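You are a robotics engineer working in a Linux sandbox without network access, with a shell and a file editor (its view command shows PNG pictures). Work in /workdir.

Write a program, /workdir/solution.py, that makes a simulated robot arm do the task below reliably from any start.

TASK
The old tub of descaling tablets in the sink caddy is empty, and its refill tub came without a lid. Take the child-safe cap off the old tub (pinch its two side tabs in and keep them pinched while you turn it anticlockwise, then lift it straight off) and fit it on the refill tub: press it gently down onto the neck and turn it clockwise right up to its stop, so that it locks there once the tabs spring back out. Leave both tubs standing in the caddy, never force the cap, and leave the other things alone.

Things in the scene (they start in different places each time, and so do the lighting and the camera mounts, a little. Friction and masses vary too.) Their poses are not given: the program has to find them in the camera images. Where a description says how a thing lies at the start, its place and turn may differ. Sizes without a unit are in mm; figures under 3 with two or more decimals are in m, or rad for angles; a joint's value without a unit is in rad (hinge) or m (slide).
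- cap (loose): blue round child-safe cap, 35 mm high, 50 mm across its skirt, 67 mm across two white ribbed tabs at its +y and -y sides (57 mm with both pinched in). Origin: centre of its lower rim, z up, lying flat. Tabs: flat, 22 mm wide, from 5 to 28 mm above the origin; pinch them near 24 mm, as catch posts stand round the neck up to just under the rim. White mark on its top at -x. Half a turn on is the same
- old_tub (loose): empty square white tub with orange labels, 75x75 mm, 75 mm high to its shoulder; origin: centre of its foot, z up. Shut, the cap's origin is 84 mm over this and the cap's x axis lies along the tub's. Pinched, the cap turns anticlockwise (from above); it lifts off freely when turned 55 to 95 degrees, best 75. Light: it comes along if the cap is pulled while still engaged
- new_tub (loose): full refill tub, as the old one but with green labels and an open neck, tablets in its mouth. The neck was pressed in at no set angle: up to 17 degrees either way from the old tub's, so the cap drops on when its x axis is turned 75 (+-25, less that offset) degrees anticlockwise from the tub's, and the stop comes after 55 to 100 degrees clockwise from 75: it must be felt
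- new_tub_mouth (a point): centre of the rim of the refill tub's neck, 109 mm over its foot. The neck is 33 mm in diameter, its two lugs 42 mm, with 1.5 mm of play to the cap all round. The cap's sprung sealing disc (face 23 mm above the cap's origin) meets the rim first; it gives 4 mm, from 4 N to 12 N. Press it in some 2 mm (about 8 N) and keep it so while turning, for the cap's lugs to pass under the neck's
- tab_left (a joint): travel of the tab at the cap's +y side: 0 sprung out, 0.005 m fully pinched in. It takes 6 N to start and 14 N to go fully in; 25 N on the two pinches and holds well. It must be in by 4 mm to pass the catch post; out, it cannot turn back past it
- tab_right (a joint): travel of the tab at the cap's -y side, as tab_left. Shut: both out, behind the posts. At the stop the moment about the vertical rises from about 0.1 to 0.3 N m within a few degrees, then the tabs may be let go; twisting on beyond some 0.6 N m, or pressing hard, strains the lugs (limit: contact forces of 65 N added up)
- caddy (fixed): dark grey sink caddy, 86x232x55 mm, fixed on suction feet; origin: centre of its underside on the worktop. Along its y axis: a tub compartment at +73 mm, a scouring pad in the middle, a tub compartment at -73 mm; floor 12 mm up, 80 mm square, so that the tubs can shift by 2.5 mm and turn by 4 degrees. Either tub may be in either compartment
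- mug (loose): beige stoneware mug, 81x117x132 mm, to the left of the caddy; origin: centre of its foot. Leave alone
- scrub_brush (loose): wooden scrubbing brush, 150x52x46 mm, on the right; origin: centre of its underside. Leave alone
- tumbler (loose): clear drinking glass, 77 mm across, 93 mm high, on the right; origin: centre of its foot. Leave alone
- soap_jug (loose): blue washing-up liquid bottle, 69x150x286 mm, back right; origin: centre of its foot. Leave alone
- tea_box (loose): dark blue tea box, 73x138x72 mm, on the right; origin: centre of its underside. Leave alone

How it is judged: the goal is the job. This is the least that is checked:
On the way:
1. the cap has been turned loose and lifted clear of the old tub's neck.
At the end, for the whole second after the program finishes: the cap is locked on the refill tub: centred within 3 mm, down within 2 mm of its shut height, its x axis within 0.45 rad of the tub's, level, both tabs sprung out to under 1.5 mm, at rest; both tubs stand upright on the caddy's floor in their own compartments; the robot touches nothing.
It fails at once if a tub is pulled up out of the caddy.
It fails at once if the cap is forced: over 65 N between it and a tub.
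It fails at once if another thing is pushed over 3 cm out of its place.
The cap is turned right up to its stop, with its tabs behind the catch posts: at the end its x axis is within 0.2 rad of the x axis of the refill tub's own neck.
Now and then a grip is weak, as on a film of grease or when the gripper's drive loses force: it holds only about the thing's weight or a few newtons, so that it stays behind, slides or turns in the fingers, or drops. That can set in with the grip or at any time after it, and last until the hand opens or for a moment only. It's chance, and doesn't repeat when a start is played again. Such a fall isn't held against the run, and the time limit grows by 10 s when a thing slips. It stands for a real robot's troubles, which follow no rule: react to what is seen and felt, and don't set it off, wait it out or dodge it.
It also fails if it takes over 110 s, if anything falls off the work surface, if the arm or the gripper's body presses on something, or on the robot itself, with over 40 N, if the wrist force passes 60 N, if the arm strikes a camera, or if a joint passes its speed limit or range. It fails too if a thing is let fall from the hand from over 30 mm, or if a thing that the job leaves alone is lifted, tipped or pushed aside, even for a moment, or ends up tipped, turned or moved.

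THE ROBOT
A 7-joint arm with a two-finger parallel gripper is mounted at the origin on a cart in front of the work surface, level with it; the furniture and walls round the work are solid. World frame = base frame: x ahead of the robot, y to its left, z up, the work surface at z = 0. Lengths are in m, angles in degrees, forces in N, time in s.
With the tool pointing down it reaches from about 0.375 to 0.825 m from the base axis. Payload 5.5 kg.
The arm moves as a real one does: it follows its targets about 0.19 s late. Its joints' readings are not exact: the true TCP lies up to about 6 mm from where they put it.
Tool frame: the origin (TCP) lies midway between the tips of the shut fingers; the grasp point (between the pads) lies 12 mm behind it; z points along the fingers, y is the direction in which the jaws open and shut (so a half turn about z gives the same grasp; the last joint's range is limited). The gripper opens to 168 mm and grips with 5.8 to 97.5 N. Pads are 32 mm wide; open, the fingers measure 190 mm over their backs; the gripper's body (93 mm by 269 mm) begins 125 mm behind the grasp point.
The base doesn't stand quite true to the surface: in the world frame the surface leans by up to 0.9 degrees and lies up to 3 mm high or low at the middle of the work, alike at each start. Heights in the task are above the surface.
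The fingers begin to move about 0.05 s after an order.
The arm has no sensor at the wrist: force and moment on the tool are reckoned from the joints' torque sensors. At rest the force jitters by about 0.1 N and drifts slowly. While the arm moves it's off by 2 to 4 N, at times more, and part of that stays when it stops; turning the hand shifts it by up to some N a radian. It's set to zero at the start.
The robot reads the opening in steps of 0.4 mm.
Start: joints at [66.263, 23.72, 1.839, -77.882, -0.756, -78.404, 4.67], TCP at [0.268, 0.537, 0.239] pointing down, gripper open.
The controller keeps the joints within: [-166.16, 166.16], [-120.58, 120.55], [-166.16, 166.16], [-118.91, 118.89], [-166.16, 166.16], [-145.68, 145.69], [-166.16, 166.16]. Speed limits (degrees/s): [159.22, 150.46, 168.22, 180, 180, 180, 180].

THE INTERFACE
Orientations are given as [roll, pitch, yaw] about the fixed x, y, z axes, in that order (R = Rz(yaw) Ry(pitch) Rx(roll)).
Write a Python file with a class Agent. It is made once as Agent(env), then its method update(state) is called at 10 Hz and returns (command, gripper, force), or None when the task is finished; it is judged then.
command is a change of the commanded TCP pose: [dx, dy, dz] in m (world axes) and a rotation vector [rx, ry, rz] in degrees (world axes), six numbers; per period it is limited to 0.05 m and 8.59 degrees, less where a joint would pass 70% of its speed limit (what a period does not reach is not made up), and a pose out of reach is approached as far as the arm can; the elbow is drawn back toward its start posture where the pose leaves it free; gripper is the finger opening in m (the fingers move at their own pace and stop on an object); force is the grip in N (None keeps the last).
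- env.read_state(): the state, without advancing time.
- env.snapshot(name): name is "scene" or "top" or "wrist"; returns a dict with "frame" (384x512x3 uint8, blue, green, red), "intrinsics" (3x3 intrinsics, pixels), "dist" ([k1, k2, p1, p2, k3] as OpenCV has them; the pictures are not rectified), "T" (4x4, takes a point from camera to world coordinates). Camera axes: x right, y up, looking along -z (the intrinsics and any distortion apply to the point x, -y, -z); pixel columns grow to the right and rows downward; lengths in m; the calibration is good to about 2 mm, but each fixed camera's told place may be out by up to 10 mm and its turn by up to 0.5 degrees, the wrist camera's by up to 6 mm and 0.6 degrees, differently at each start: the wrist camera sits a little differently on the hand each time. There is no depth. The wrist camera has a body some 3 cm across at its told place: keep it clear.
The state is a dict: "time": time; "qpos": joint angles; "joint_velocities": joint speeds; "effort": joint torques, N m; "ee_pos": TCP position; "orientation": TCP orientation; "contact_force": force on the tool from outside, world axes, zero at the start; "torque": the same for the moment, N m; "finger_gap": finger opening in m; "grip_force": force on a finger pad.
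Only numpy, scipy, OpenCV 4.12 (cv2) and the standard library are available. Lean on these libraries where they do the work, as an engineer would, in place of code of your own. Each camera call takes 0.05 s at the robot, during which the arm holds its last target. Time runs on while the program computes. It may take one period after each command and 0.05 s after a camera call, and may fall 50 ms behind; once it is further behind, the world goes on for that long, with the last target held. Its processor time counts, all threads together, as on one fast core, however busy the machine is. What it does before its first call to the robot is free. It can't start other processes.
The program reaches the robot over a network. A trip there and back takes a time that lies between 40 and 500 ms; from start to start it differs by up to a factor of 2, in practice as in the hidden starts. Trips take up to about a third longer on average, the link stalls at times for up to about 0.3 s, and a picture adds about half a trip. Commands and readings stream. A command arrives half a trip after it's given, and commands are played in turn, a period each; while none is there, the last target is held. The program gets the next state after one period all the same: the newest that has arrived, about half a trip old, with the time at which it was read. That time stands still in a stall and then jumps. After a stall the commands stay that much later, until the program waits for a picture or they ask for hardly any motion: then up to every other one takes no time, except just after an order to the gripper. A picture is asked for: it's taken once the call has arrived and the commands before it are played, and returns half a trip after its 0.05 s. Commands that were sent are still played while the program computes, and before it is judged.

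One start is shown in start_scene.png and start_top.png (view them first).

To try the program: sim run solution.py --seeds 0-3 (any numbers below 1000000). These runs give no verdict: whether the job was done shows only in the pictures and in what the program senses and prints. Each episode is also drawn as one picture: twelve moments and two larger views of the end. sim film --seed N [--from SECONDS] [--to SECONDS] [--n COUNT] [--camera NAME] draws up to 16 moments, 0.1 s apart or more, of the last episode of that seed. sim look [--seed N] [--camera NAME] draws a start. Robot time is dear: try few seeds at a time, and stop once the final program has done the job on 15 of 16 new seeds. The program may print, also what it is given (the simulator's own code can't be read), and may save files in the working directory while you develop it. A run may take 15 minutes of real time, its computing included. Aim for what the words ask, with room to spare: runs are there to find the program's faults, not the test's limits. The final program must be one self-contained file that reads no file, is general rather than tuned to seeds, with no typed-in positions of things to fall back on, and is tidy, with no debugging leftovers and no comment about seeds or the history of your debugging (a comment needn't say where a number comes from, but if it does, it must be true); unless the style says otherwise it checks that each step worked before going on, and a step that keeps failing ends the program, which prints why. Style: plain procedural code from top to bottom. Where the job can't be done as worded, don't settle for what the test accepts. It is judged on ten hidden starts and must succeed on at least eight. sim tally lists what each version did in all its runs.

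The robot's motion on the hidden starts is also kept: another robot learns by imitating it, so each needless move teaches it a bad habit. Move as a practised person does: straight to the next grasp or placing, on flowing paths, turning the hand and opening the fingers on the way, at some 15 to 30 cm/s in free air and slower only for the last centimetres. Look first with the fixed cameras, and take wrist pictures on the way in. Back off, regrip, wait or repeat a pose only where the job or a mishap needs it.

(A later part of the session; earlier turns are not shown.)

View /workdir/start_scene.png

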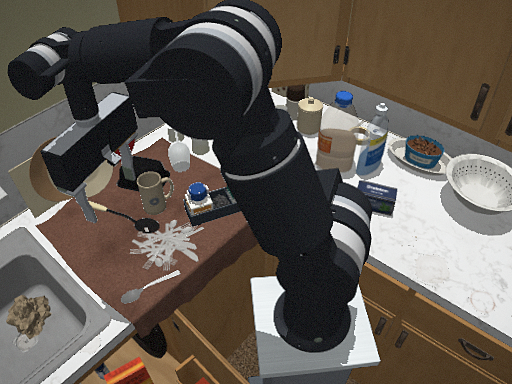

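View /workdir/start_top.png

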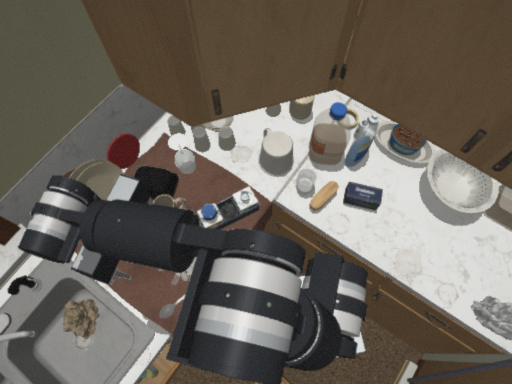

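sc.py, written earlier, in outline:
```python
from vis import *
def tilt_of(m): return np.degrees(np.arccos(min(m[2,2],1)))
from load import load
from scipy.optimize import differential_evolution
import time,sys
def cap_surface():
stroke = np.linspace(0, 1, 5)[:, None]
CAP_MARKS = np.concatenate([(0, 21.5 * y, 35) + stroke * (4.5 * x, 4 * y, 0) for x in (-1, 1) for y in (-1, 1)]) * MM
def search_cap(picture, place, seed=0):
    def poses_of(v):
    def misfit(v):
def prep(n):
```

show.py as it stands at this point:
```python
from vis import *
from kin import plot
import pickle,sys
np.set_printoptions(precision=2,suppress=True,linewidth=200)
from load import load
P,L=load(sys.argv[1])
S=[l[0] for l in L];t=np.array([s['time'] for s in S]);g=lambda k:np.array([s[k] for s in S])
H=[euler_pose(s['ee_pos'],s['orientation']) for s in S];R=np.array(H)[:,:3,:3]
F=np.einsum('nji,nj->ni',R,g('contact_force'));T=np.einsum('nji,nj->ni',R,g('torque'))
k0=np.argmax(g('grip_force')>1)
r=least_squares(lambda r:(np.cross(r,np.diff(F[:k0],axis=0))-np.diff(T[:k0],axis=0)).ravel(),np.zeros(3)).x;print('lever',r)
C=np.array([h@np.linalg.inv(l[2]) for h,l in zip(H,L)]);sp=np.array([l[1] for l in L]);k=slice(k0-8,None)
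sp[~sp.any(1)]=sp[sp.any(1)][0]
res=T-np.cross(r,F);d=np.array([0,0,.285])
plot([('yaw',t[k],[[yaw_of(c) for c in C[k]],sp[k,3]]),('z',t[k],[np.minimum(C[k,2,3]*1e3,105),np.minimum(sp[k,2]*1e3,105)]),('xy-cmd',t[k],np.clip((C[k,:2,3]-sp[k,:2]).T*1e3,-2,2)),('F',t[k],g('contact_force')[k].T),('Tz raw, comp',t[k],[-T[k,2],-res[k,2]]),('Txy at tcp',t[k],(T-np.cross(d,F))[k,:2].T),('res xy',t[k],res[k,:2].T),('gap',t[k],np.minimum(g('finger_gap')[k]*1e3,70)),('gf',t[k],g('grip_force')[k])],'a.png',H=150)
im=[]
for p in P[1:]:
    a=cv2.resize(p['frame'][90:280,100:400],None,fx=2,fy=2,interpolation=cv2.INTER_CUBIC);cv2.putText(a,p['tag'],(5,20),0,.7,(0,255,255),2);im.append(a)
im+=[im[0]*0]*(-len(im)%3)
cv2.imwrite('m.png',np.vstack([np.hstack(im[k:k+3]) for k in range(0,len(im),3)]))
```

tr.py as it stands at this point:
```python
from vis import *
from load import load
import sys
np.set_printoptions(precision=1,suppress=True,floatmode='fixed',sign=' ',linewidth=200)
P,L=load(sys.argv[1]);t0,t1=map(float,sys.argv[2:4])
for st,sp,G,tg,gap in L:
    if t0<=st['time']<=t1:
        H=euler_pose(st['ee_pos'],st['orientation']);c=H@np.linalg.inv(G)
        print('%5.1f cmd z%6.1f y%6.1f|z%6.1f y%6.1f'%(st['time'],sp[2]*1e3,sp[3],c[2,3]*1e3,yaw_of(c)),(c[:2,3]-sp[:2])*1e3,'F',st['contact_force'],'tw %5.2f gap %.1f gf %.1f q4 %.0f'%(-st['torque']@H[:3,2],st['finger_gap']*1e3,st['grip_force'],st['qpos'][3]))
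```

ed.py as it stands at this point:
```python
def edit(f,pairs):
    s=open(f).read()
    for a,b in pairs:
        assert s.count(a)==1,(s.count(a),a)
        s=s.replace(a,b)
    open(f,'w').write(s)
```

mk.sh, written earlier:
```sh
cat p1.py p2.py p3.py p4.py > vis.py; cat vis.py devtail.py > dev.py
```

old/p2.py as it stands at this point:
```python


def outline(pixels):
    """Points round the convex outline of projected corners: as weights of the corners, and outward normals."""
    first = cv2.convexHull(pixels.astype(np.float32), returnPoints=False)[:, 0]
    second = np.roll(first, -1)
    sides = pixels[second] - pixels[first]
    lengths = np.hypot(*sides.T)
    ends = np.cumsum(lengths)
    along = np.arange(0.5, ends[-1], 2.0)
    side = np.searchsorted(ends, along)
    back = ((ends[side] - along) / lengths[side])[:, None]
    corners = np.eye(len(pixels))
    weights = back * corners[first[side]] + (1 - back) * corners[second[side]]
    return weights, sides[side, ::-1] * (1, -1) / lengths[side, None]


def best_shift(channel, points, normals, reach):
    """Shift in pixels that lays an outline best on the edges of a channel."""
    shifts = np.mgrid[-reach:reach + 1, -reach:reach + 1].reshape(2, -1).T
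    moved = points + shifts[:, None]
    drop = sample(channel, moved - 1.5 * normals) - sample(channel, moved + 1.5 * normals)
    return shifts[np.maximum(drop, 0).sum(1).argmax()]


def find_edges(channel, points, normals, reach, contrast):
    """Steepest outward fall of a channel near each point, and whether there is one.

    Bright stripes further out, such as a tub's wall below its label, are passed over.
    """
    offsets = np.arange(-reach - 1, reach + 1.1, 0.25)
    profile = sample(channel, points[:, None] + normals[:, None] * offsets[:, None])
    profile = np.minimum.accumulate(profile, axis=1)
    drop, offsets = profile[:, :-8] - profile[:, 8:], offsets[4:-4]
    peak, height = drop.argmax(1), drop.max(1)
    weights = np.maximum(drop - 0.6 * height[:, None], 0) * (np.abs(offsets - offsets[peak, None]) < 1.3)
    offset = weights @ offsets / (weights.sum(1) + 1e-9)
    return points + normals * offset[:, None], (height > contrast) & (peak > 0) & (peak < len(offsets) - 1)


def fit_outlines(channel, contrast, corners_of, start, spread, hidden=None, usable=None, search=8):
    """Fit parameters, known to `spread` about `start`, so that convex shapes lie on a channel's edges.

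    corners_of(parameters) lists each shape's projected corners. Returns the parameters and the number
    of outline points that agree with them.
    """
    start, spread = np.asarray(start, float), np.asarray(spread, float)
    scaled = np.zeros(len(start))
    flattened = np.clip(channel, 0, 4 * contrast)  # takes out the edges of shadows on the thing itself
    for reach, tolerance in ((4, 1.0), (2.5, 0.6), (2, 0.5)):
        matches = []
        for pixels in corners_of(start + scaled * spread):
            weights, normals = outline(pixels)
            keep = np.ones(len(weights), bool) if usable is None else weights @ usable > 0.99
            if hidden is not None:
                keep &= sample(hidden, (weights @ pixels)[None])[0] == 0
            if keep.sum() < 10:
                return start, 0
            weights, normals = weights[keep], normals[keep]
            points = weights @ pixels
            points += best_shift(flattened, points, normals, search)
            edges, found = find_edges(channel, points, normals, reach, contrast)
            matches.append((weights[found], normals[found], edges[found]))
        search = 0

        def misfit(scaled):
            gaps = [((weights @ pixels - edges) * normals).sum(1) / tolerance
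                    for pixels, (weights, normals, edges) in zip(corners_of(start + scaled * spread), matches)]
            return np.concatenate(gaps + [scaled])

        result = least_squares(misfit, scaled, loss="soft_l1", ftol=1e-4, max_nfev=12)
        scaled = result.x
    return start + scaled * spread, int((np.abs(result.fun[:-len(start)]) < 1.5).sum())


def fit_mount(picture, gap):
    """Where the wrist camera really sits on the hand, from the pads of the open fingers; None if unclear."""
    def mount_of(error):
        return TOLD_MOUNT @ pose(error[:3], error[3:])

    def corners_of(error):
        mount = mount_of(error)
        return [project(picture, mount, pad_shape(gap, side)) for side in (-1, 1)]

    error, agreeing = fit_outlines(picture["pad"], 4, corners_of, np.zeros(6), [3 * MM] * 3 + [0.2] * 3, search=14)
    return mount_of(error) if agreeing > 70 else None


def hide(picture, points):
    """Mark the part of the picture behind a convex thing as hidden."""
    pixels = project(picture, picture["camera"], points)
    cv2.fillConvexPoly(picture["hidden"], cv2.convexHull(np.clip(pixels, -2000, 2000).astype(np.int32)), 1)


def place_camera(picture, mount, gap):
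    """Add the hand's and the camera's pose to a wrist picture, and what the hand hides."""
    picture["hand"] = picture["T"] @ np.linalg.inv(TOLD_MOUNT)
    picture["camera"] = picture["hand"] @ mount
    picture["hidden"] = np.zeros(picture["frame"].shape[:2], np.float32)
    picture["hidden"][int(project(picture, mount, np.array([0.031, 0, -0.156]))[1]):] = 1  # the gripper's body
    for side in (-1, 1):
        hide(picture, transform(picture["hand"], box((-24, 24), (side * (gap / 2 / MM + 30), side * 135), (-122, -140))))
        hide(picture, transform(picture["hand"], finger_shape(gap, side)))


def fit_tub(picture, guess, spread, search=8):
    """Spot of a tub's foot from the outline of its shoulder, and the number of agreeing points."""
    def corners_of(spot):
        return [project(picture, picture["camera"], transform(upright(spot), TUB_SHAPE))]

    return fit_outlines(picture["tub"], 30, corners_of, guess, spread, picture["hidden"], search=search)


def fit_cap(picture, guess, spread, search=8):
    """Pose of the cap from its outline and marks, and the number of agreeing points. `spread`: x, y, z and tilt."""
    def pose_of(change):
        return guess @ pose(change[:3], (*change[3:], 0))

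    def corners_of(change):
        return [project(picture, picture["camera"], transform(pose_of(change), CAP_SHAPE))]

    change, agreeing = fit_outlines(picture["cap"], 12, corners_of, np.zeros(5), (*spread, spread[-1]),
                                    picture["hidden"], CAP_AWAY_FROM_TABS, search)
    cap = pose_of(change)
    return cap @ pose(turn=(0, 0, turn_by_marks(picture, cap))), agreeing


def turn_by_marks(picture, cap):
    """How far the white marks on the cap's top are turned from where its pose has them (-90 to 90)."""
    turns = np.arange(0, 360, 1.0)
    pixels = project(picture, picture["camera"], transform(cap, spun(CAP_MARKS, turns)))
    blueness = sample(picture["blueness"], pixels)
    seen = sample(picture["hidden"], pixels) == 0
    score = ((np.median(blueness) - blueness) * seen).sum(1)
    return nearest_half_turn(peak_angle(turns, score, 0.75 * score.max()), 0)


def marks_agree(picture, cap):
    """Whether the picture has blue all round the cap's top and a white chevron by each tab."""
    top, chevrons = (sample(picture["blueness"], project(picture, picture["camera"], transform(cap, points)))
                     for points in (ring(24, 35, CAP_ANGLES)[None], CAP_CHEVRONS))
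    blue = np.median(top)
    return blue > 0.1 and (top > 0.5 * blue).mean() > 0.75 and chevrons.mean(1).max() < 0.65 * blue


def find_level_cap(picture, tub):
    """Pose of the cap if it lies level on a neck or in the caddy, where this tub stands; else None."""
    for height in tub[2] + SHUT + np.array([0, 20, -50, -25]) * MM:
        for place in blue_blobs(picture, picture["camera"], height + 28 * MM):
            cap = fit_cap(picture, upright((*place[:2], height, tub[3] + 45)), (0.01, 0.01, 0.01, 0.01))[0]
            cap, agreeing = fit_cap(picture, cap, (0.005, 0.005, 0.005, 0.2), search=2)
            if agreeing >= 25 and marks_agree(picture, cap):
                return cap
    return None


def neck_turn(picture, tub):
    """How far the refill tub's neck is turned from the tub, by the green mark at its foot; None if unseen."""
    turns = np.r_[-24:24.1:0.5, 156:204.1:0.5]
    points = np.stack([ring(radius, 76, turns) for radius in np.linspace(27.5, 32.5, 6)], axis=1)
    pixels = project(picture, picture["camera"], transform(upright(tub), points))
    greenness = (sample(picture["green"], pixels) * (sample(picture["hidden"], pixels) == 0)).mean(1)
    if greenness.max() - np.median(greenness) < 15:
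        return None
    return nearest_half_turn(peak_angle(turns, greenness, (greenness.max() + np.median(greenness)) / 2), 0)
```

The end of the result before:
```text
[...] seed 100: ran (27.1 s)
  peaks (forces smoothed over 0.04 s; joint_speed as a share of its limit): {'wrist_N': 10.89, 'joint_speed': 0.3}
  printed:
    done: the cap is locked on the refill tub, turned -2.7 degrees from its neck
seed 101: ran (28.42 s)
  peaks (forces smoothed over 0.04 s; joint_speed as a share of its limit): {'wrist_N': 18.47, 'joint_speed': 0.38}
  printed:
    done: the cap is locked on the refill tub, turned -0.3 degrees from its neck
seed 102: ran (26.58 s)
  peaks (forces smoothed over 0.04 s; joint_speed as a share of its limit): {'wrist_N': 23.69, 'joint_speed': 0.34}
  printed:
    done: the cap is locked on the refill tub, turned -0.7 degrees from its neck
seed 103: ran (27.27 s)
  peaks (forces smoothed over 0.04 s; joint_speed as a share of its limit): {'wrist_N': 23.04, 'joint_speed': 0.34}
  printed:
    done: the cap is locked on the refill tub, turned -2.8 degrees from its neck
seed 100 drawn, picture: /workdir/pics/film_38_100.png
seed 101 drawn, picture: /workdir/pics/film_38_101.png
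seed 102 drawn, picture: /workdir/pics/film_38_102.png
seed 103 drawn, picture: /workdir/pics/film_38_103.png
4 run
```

```bash
cd /workdir && cat > ends.py <<'E'
import sys,glob,cv2,numpy as np,os
im=[]
for s in sys.argv[1:]:
    f=max(glob.glob('pics/film_*_%s.png'%s),key=os.path.getmtime);a=cv2.imread(f)[675:]
    w=a[:,:600].astype(int);m=(w[...,0]-w[...,2]>25)&(w[...,0]>1.3*w[...,1]);m[330:]=0
    n,l,st,c=cv2.connectedComponentsWithStats(m.astype(np.uint8));k=1+np.argmax(st[1:,4]*(np.abs(c[1:,0]-300)<150));x,y=c[k].astype(int)
    y=max(y,90);b=cv2.resize(a[y-90:y+90,x-110:x+110],None,fx=2.1,fy=2.1,interpolation=cv2.INTER_CUBIC);cv2.putText(b,s,(5,22),0,.8,(0,255,255),2);im.append(b)
im+=[im[0]*0]*(-len(im)%4)
cv2.imwrite('m.png',np.vstack([np.hstack(im[k:k+4]) for k in range(0,len(im),4)]))
E
sim run solution.py --seeds 104-107; python3 ends.py 100 101 102 103 104 105 106 107
```

View /workdir/m.png

```text
seed 104: ran (45.55 s, 0.05 s of it while the program computed)
  peaks (forces smoothed over 0.04 s; joint_speed as a share of its limit): {'wrist_N': 12.02, 'joint_speed': 0.64}
  printed:
    changing grip after the open leg, for want of room
    changing grip after the close leg, for want of room
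    25.5 s: the grip on the cap gave way
    29.0 s: the grip on the cap gave way
    changing grip after the close leg, for want of room
    done: the cap is locked on the refill tub, turned -3.3 degrees from its neck
seed 105: ran (52.09 s, 0.05 s of it while the program computed)
  peaks (forces smoothed over 0.04 s; joint_speed as a share of its limit): {'wrist_N': 10.16, 'joint_speed': 0.5}
  printed:
    changing grip after the open leg, for want of room
    13.3 s: the grip on the cap gave way
    changing grip after the carry leg, for want of room
    done: the cap is locked on the refill tub, turned -1.8 degrees from its neck
seed 106: ran (24.95 s)
  peaks (forces smoothed over 0.04 s; joint_speed as a share of its limit): {'wrist_N': 11.47, 'joint_speed': 0.32}
  printed:
    done: the cap is locked on the refill tub, turned -2.6 degrees from its neck
seed 107: ran (27.66 s)
  peaks (forces smoothed over 0.04 s; joint_speed as a share of its limit): {'wrist_N': 12.45, 'joint_speed': 0.3}
  printed:
    done: the cap is locked on the refill tub, turned -0.7 degrees from its neck
seed 104 drawn, picture: /workdir/pics/film_42_104.png
seed 105 drawn, picture: /workdir/pics/film_42_105.png
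seed 106 drawn, picture: /workdir/pics/film_42_106.png
seed 107 drawn, picture: /workdir/pics/film_42_107.png
4 run
```

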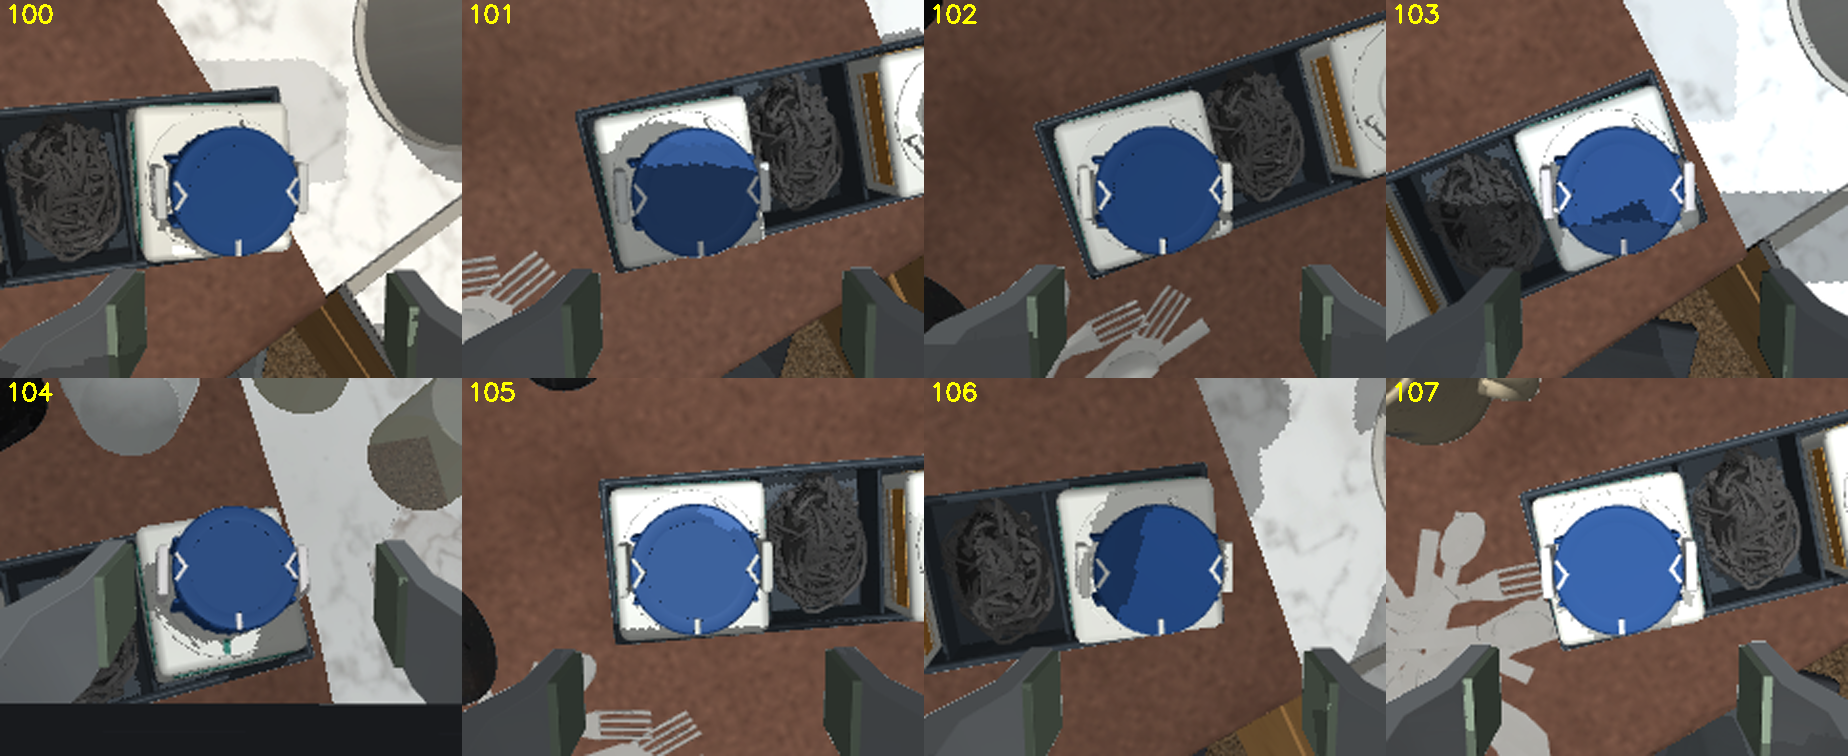

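```bash
cd /workdir && sim run dev.py --seeds 104,105; cat > js.py <<'E'
from sc import *
lim=np.array([159.22,150.46,168.22,180,180,180,180])
for n in sys.argv[1:]:
    _,L=load(n);v=np.abs(np.array([l[0]['joint_velocities'] for l in L]))/lim;k=v.max(1).argmax()
    print(n,'t',round(L[k][0]['time'],1),'j',v[k].argmax()+1,round(v.max(),2),np.array(L[k][0]['qpos']))
E
python3 js.py 13 14 16 17 21 22 23
```

```text
seed 104: ran (42.2 s)
  peaks (forces smoothed over 0.04 s; joint_speed as a share of its limit): {'wrist_N': 11.36, 'joint_speed': 0.64}
  printed:
    log 22
    changing grip after the open leg, for want of room
    changing grip after the close leg, for want of room
    changing grip after the close leg, for want of room
    changing grip after the close leg, for want of room
    done: the cap is locked on the refill tub, turned -3.4 degrees from its neck
seed 105: ran (48.01 s, 0.06 s of it while the program computed)
  peaks (forces smoothed over 0.04 s; joint_speed as a share of its limit): {'wrist_N': 11.4, 'joint_speed': 0.5}
  printed:
    log 23
    changing grip after the open leg, for want of room
    changing grip after the carry leg, for want of room
    done: the cap is locked on the refill tub, turned 0.1 degrees from its neck
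seed 104 drawn, picture: /workdir/pics/film_44_104.png
seed 105 drawn, picture: /workdir/pics/film_44_105.png
2 run
13 t 7.1 j 7 0.62 [  32.3   15.2   -8.2 -117.1   -7.2  -27.2  -24. ]
14 t 7.8 j 7 0.46 [  32.6   16.6   -1.4 -111.7   -7.4  -36.7  -67.2]
16 t 12.0 j 7 0.43 [  41.9   23.4  -10.  -105.5   -5.4  -31.8   23.2]
17 t 7.0 j 7 0.42 [  36.6   17.8   -3.8 -111.4  -13.   -38.6  -45.3]
21 t 12.1 j 7 0.48 [  42.7   21.2  -11.4 -111.7   -4.4  -22.3   17. ]
22 t 32.6 j 7 0.64 [  29.9   16.8    0.5 -116.9   -5.8  -18.4   -7.8]
23 t 7.8 j 7 0.5 [  33.    16.7   -2.4 -111.9   -5.5  -34.1  -40.9]
```

```bash
cd /workdir && python3 show.py 23 >/dev/null; cp a.png b.png; python3 show.py 22 >/dev/null; cat > ph.py <<'E'
from sc import *
_,L=load(sys.argv[1]);last=None
for st,sp,G,tg,gap in L:
    key=(round(gap*1e3)>80,round(gap*1e3)<45)
    if key!=last:
        print('%.1f gap %.0f spot'%(st['time'],gap*1e3),sp*(1e3,1e3,1e3,1),'grip',Rotation.from_matrix((G@pose(turn=(180,0,0)))[:3,:3]).as_euler('ZXY',degrees=True),'room %.0f'%(room_for(tg[None])[0]*1e3));last=key
E
python3 ph.py 22; python3 ph.py 23
```

View /workdir/a.png

View /workdir/b.png

```text
0.0 gap 90 spot [0. 0. 0. 0.] grip [-180.    0.  180.] room 195
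4.2 gap 40 spot [480.7 375.1  94.3  47.8] grip [-0. -6.  0.] room 43
6.8 gap 60 spot [480.7 375.1  94.7 122.8] grip [-0. -6.  0.] room 23
7.2 gap 90 spot [480.7 375.1  94.7 122.8] grip [-0. -6.  0.] room 23
10.4 gap 40 spot [480.  374.4  96.4 122.9] grip [-90.   0. -21.] room 39
21.9 gap 57 spot [589.3 275.9  95.   78. ] grip [-90.3  -0.  -21. ] room 27
22.4 gap 90 spot [589.3 275.9  95.   78. ] grip [-90.3  -0.  -21. ] room 27
24.4 gap 40 spot [589.5 276.3  94.9  79.2] grip [-66.   0. -21.] room 26
25.9 gap 57 spot [589.5 276.3  94.3  58.1] grip [-66.   0. -21.] room 28
26.4 gap 90 spot [589.5 276.3  94.3  58.1] grip [-66.   0. -21.] room 28
28.2 gap 40 spot [589.2 276.5  95.1  79.3] grip [-66.   0. -21.] room 26
29.9 gap 57 spot [589.2 276.5  94.9  58.2] grip [-66.   0. -21.] room 29
30.2 gap 90 spot [589.2 276.5  94.9  58.2] grip [-66.   0. -21.] room 29
33.0 gap 40 spot [589.3 278.3  94.7  61. ] grip [ -0. -12. -28.] room 8
38.8 gap 66 spot [589.3 278.3  94.7  32.7] grip [ -0. -12. -28.] room 18
39.1 gap 90 spot [589.3 278.3  94.7  32.7] grip [ -0. -12. -28.] room 18
0.0 gap 90 spot [0. 0. 0. 0.] grip [-180.    0.  180.] room 195
5.1 gap 40 spot [542.9 241.9  94.   29.3] grip [ -0. -15. -10.] room 45
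8.2 gap 63 spot [542.9 241.9  95.2 104.3] grip [ -0. -15. -10.] room 4
8.6 gap 90 spot [542.9 241.9  95.2 104.3] grip [ -0. -15. -10.] room 4
12.3 gap 40 spot [542.5 241.8  97.  106.3] grip [-102.   -0.   -9.] room 27
23.7 gap 57 spot [473.1 369.4  94.3 104.8] grip [-102.   -0.   -9.] room 84
24.1 gap 90 spot [473.1 369.4  94.3 104.8] grip [-102.   -0.   -9.] room 84
27.8 gap 40 spot [472.9 369.8  95.8 104.9] grip [-0. -3.  0.] room 25
44.0 gap 65 spot [472.9 369.8  92.9  27.2] grip [-0. -3.  0.] room 52
44.4 gap 90 spot [472.9 369.8  92.9  27.2] grip [-0. -3.  0.] room 52
```

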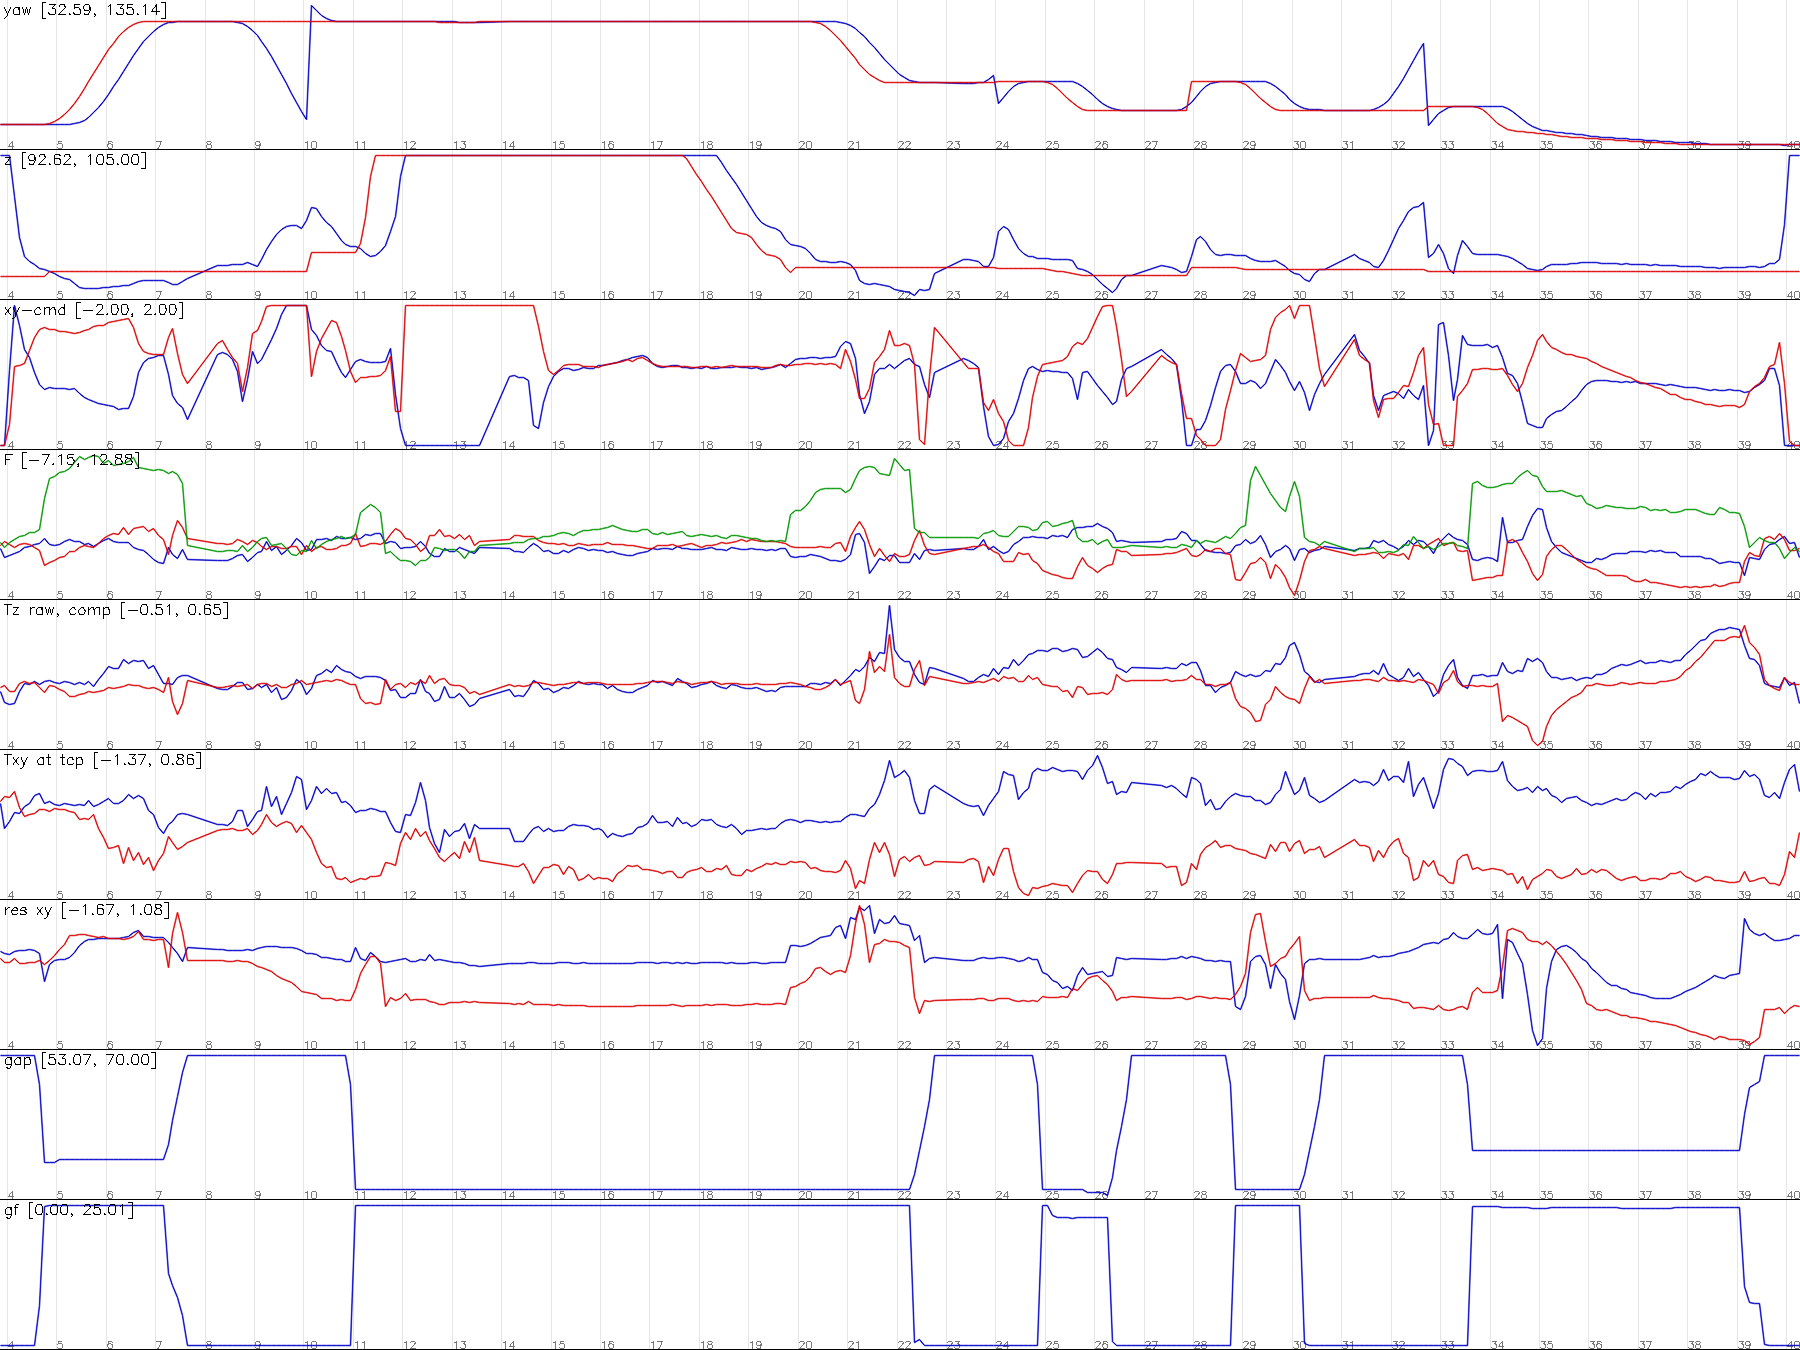

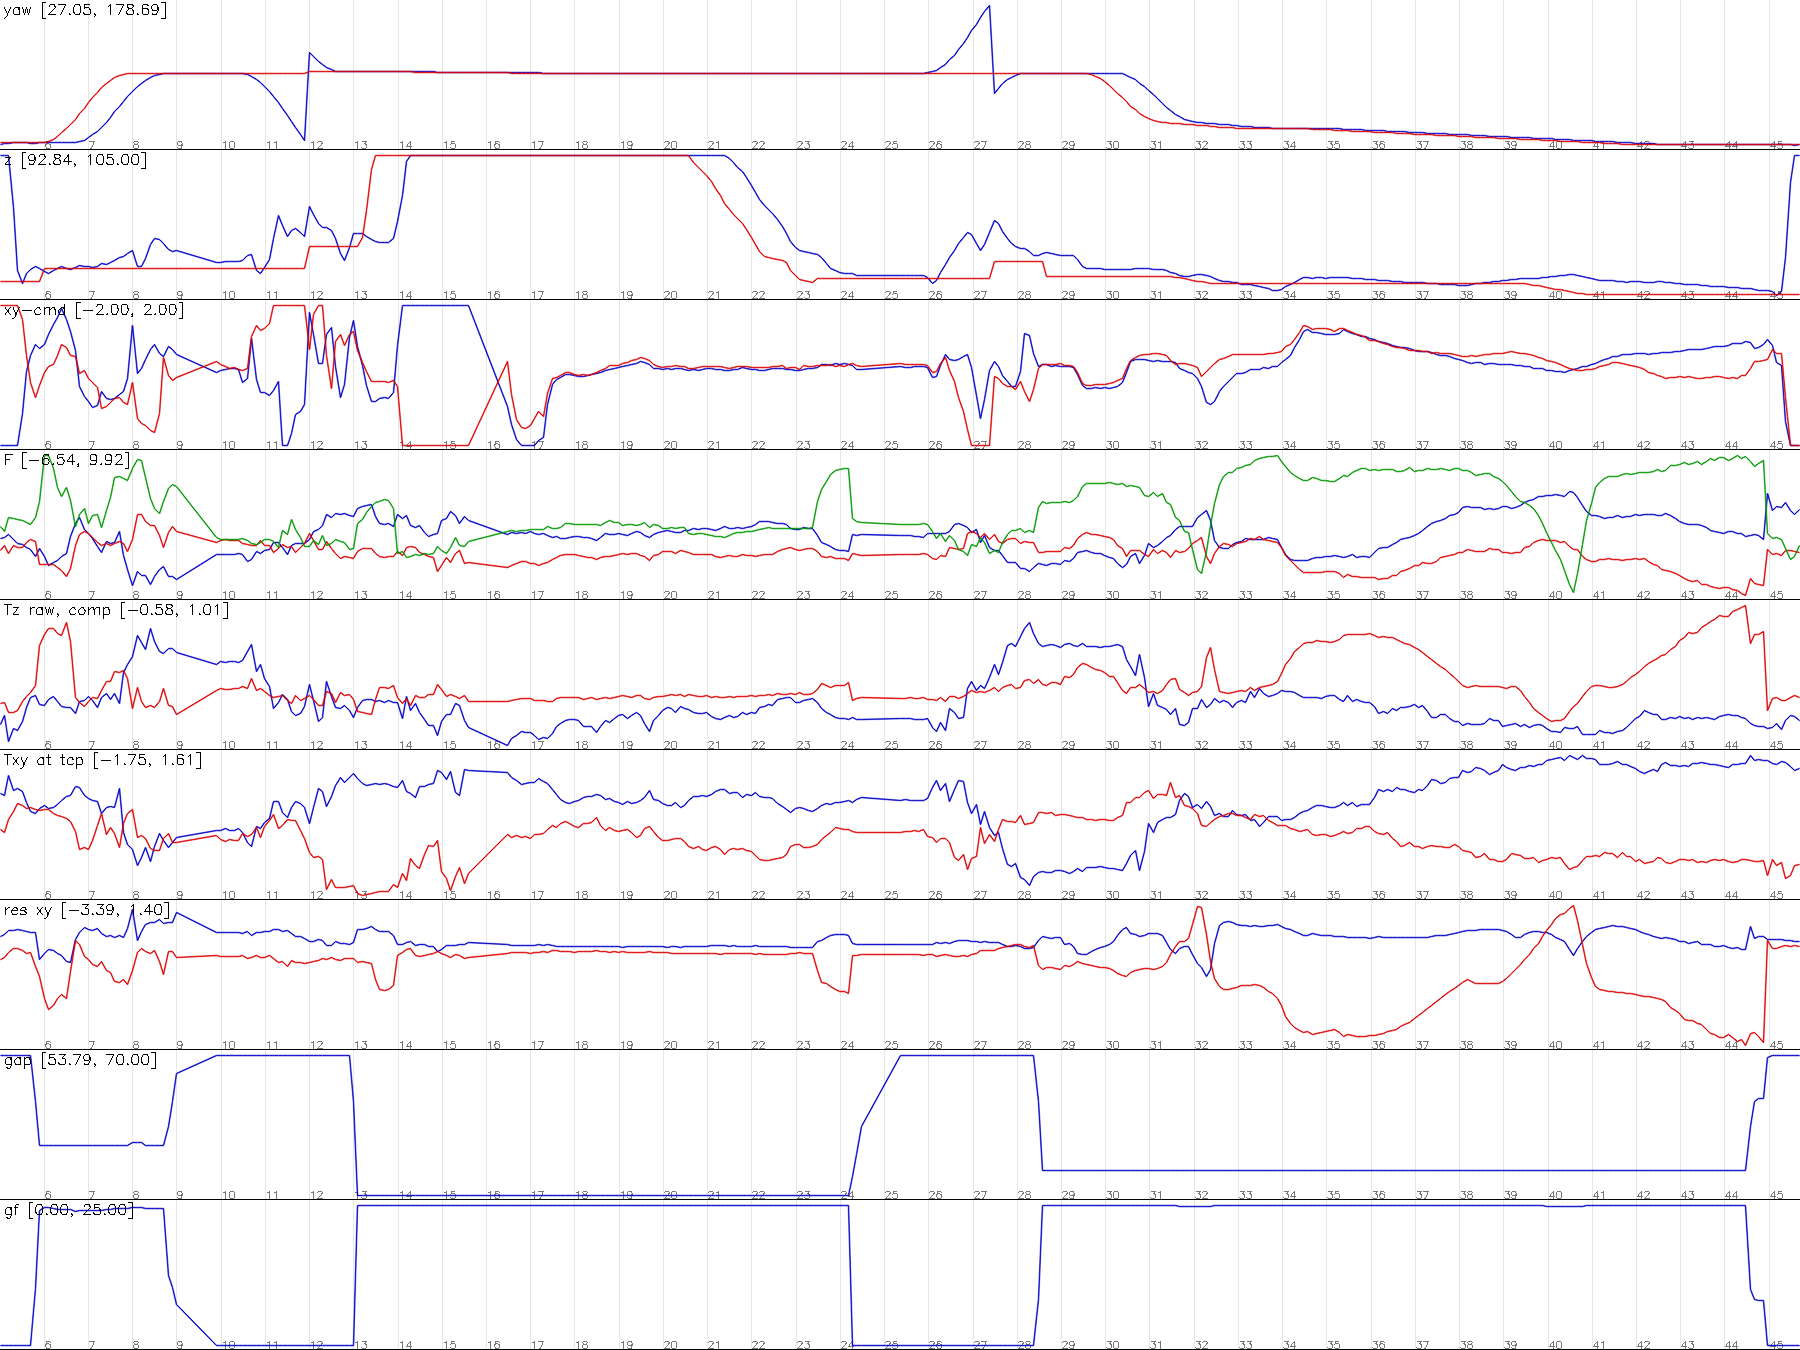

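```bash
cd /workdir && python3 tr.py 23 40.5 44.2 2>&1 | cut -c1-110; cat > t.py <<'E'
from sc import *
ims=[]
for n in '23 22 2 7 9 17 19 21'.split():
    P=prep(n);p=P[0];f=find_caddy(p,p['camera'])
    sc=rough_scene(*f);tub,a=fit_tub(p,sc.new,(.01,.01,.003,5))
    turns = np.r_[-24:24.1:0.5, 156:204.1:0.5]
    points = np.stack([ring(radius, 76, turns) for radius in np.linspace(27.5, 32.5, 6)], axis=1)
    pixels = project(p, p["camera"], transform(upright(tub), points))
    g = (sample(p["green"], pixels) * (sample(p["hidden"], pixels) == 0)).mean(1)
    print(n,neck_turn(p,tub),g.max(),np.median(g),turns[g.argmax()])
    o=np.maximum(project(p,p['camera'],tub[:3]+(0,0,.075)).astype(int)-55,0)
    im=cv2.resize(p['frame'][o[1]:o[1]+110,o[0]:o[0]+110],None,fx=4,fy=4,interpolation=cv2.INTER_CUBIC)
    for q in pixels[::8,[0,-1]].reshape(-1,2): cv2.circle(im,tuple(((q-o+.5)*4).astype(int).tolist()),1,(0,0,255))
    cv2.putText(im,n,(5,20),0,.7,(0,255,255),2);ims.append(im)
cv2.imwrite('m.png',np.vstack([np.hstack(ims[k:k+4]) for k in range(0,len(ims),4)]))
E
python3 t.py
```

View /workdir/m.png

```text
 40.6 cmd z  93.1 y  30.7|z  94.6 y  32.4 [ 0.2  0.2] F [ 5.5 -1.2 -6.3] tw -0.39 gap 56.7 gf 24.7 q4 -88
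 40.7 cmd z  93.0 y  30.4|z  94.5 y  32.2 [ 0.2  0.1] F [ 4.9 -1.2 -4.0] tw -0.37 gap 56.7 gf 24.7 q4 -88
 40.8 cmd z  92.9 y  30.2|z  94.4 y  32.0 [ 0.2  0.1] F [ 3.9 -2.1 -0.6] tw -0.45 gap 56.7 gf 24.8 q4 -88
 40.9 cmd z  92.9 y  30.0|z  94.3 y  31.7 [ 0.3  0.2] F [ 3.2 -2.3  2.2] tw -0.46 gap 56.7 gf 24.8 q4 -88
 41.0 cmd z  92.9 y  29.7|z  94.3 y  31.5 [ 0.3  0.2] F [ 2.8 -2.6  4.2] tw -0.46 gap 56.7 gf 24.9 q4 -88
 41.1 cmd z  92.9 y  29.5|z  94.2 y  31.3 [ 0.3  0.2] F [ 2.8 -2.6  6.1] tw -0.46 gap 56.7 gf 24.9 q4 -88
 41.2 cmd z  92.9 y  29.3|z  94.1 y  31.0 [ 0.4  0.2] F [ 2.7 -2.3  6.7] tw -0.41 gap 56.7 gf 24.9 q4 -88
 41.3 cmd z  92.9 y  29.0|z  94.1 y  30.8 [ 0.4  0.3] F [ 2.5 -2.4  7.1] tw -0.43 gap 56.7 gf 24.9 q4 -88
 41.4 cmd z  92.9 y  28.8|z  94.1 y  30.6 [ 0.5  0.3] F [ 2.5 -2.3  7.4] tw -0.44 gap 56.7 gf 24.9 q4 -88
 41.5 cmd z  92.9 y  28.6|z  94.1 y  30.4 [ 0.5  0.3] F [ 2.6 -2.4  7.4] tw -0.44 gap 56.7 gf 24.9 q4 -88
 41.6 cmd z  92.9 y  28.4|z  94.0 y  30.1 [ 0.5  0.4] F [ 2.8 -2.4  7.4] tw -0.43 gap 56.7 gf 24.9 q4 -88
 41.7 cmd z  92.9 y  28.1|z  94.0 y  29.9 [ 0.6  0.3] F [ 2.5 -2.4  7.7] tw -0.42 gap 56.7 gf 24.9 q4 -88
 41.8 cmd z  92.9 y  27.9|z  94.0 y  29.7 [ 0.6  0.3] F [ 2.7 -2.4  7.8] tw -0.38 gap 56.7 gf 24.9 q4 -88
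 41.9 cmd z  92.9 y  27.7|z  94.0 y  29.5 [ 0.6  0.3] F [ 2.6 -2.4  7.6] tw -0.33 gap 56.7 gf 24.9 q4 -87
 42.0 cmd z  92.9 y  27.7|z  94.0 y  29.2 [ 0.6  0.2] F [ 2.9 -2.3  7.7] tw -0.27 gap 56.7 gf 24.9 q4 -87
 42.1 cmd z  92.9 y  27.7|z  94.0 y  29.0 [ 0.6  0.2] F [ 2.8 -2.4  7.9] tw -0.25 gap 56.7 gf 24.9 q4 -87
 42.2 cmd z  92.9 y  27.7|z  94.0 y  28.7 [ 0.6  0.1] F [ 2.9 -2.3  7.9] tw -0.19 gap 56.7 gf 24.9 q4 -87
 42.3 cmd z  92.9 y  27.7|z  94.0 y  28.5 [ 0.6  0.1] F [ 2.9 -2.6  7.8] tw -0.21 gap 56.7 gf 24.9 q4 -87
 42.4 cmd z  92.9 y  27.7|z  94.0 y  28.3 [ 0.6  0.0] F [ 3.0 -2.9  8.0] tw -0.23 gap 56.7 gf 24.9 q4 -87
 42.5 cmd z  92.9 y  27.7|z  94.0 y  28.1 [ 0.6 -0.0] F [ 2.7 -3.1  8.2] tw -0.23 gap 56.7 gf 24.9 q4 -87
 42.6 cmd z  92.9 y  27.4|z  94.0 y  27.8 [ 0.6 -0.1] F [ 2.8 -3.6  7.9] tw -0.29 gap 56.7 gf 24.9 q4 -87
 42.7 cmd z  92.9 y  27.4|z  94.0 y  27.7 [ 0.6 -0.1] F [ 3.0 -3.7  8.1] tw -0.29 gap 56.7 gf 24.9 q4 -87
 42.8 cmd z  92.9 y  27.4|z  93.9 y  27.7 [ 0.6 -0.1] F [ 2.8 -3.8  8.7] tw -0.26 gap 56.7 gf 25.0 q4 -87
 42.9 cmd z  92.9 y  27.4|z  93.9 y  27.7 [ 0.7 -0.1] F [ 2.5 -4.1  8.7] tw -0.27 gap 56.7 gf 25.0 q4 -87
 43.0 cmd z  92.9 y  27.4|z  93.8 y  27.7 [ 0.7 -0.0] F [ 2.1 -4.3  8.7] tw -0.26 gap 56.7 gf 25.0 q4 -87
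 43.1 cmd z  92.9 y  27.4|z  93.8 y  27.7 [ 0.7 -0.1] F [ 1.8 -4.6  9.1] tw -0.28 gap 56.7 gf 25.0 q4 -87
 43.2 cmd z  92.9 y  27.4|z  93.8 y  27.6 [ 0.7 -0.1] F [ 1.7 -4.8  8.8] tw -0.26 gap 56.7 gf 25.0 q4 -87
 43.3 cmd z  92.9 y  27.2|z  93.7 y  27.5 [ 0.7 -0.1] F [ 1.8 -4.9  8.9] tw -0.29 gap 56.7 gf 25.0 q4 -87
 43.4 cmd z  92.9 y  27.2|z  93.7 y  27.5 [ 0.7 -0.1] F [ 1.7 -4.9  9.2] tw -0.27 gap 56.7 gf 25.0 q4 -87
 43.5 cmd z  92.9 y  27.2|z  93.7 y  27.4 [ 0.7 -0.1] F [ 1.6 -5.3  8.8] tw -0.28 gap 56.7 gf 25.0 q4 -87
 43.6 cmd z  92.9 y  27.2|z  93.6 y  27.4 [ 0.7 -0.1] F [ 1.4 -5.3  9.2] tw -0.26 gap 56.7 gf 25.0 q4 -87
 43.7 cmd z  92.9 y  27.2|z  93.6 y  27.4 [ 0.8 -0.1] F [ 1.0 -5.5  9.5] tw -0.27 gap 56.7 gf 25.0 q4 -87
 43.8 cmd z  92.9 y  27.2|z  93.6 y  27.4 [ 0.8 -0.0] F [ 0.9 -5.7  9.3] tw -0.28 gap 56.7 gf 25.0 q4 -87
 43.9 cmd z  92.9 y  27.2|z  93.6 y  27.4 [ 0.8 -0.0] F [ 0.8 -5.8  9.6] tw -0.25 gap 56.7 gf 25.0 q4 -87
 44.0 cmd z  92.9 y  27.2|z  93.5 y  27.3 [ 0.8 -0.1] F [ 0.7 -5.7  9.6] tw -0.24 gap 56.7 gf 25.0 q4 -87
 44.1 cmd z  92.9 y  27.2|z  93.5 y  27.2 [ 0.8 -0.1] F [ 0.9 -5.6  9.3] tw -0.23 gap 56.7 gf 25.0 q4 -87
 44.2 cmd z  92.9 y  27.2|z  93.5 y  27.2 [ 0.9 -0.1] F [ 0.9 -5.9  9.5] tw -0.24 gap 56.7 gf 25.0 q4 -87
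23 None 0.0 -1.3828125 168.5
22 -6.260914653811369 72.20459 0.6753743 174.0
2 6.099972247431936 94.34277 -2.1248374 186.5
7 -11.945793595745272 72.53906 -0.33740234 168.0
9 6.540283283467687 60.769855 -2.3125815 185.5
17 14.781390322109331 51.988117 -4.395833 194.5
19 10.484371779325897 91.6027 -1.0124512 190.0
21 -15.887908476168462 79.21647 -1.3273926 163.5
```

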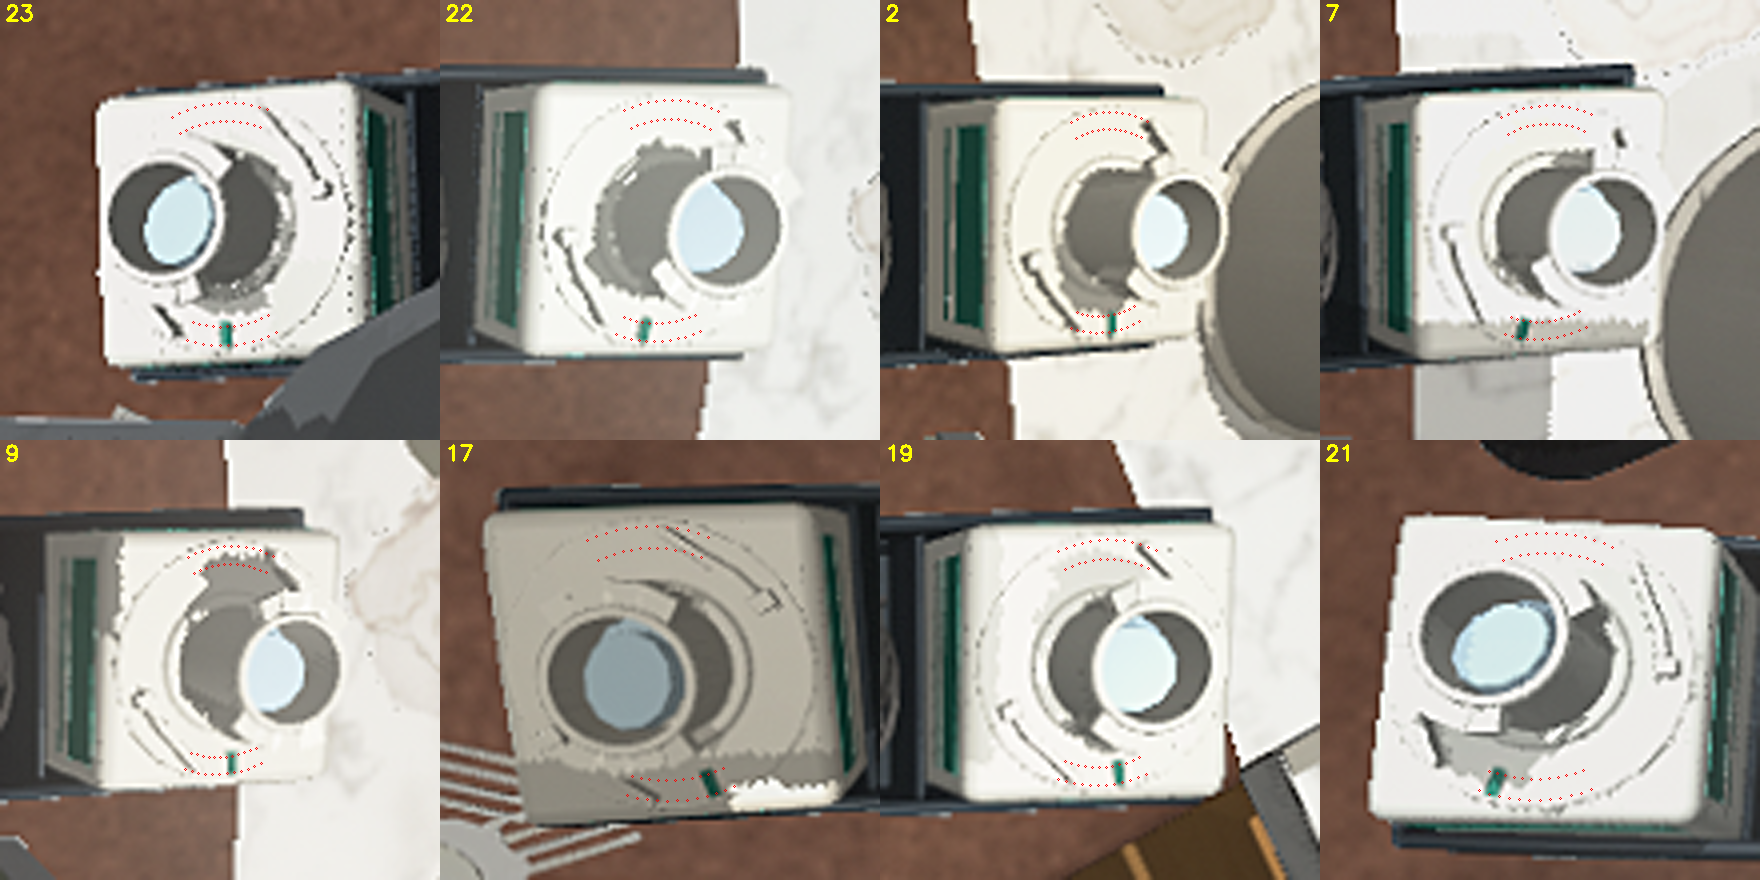

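```bash
cd /workdir && python3 - <<'E'
from ed import edit
edit('p2.py',[('''(sample(picture["green"], pixels) * (sample(picture["hidden"], pixels) == 0)).mean(1)''','''sample(picture["green"], pixels).mean(1)'''),
("np.median(greenness) < 15:","np.median(greenness) < 25:")])
E
sh mk.sh; python3 t.py | head -3; cat > mc3.py <<'E'
from sc import *
p=prep('23')[0];mount=np.linalg.inv(p['hand'])@p['camera']
f=p['frame'].copy();f[p['hidden']>0]//=2;
b,g,r=cv2.split(p['frame'].astype(int));print('pad green',np.percentile((g-r)[p['hidden']>0],[50,99,99.9,100]))
rng=np.random.default_rng(1);n=0;M=[]
for i in range(300):
    c=np.array([rng.uniform(.40,.56),rng.uniform(.20,.345),0]);th=rng.uniform(-82,-30);cf=i%2
    sc=rough_scene(c+heading(th)*.073*(1 if cf else -1),th+180*cf);gr=plan_legs(sc)[0].grip
    cam=viewpoint(sc.cap@gr.hand)@mount
    px=project(p,cam,transform(upright(sc.new),ring(30,76,[180+rng.uniform(-17,17)])))[0]
    cv2.circle(f,tuple(px.astype(int).tolist()),1,(0,0,255),-1)
    px=project(p,cam,sc.cap[:3,3]+(0,0,.035));cv2.circle(f,tuple(px.astype(int).tolist()),1,(255,255,0),-1)
cv2.imwrite('m.png',cv2.resize(f,None,fx=2.5,fy=2.5))
E
python3 mc3.py
```

View /workdir/m.png

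```text
23 -1.2160213473262615 0.0 -1.3828125 168.5
22 -6.260914653811369 72.20459 0.6753743 174.0
2 6.099972247431936 94.34277 -2.1248374 186.5
pad green [  1.  10.  29. 108.]
```

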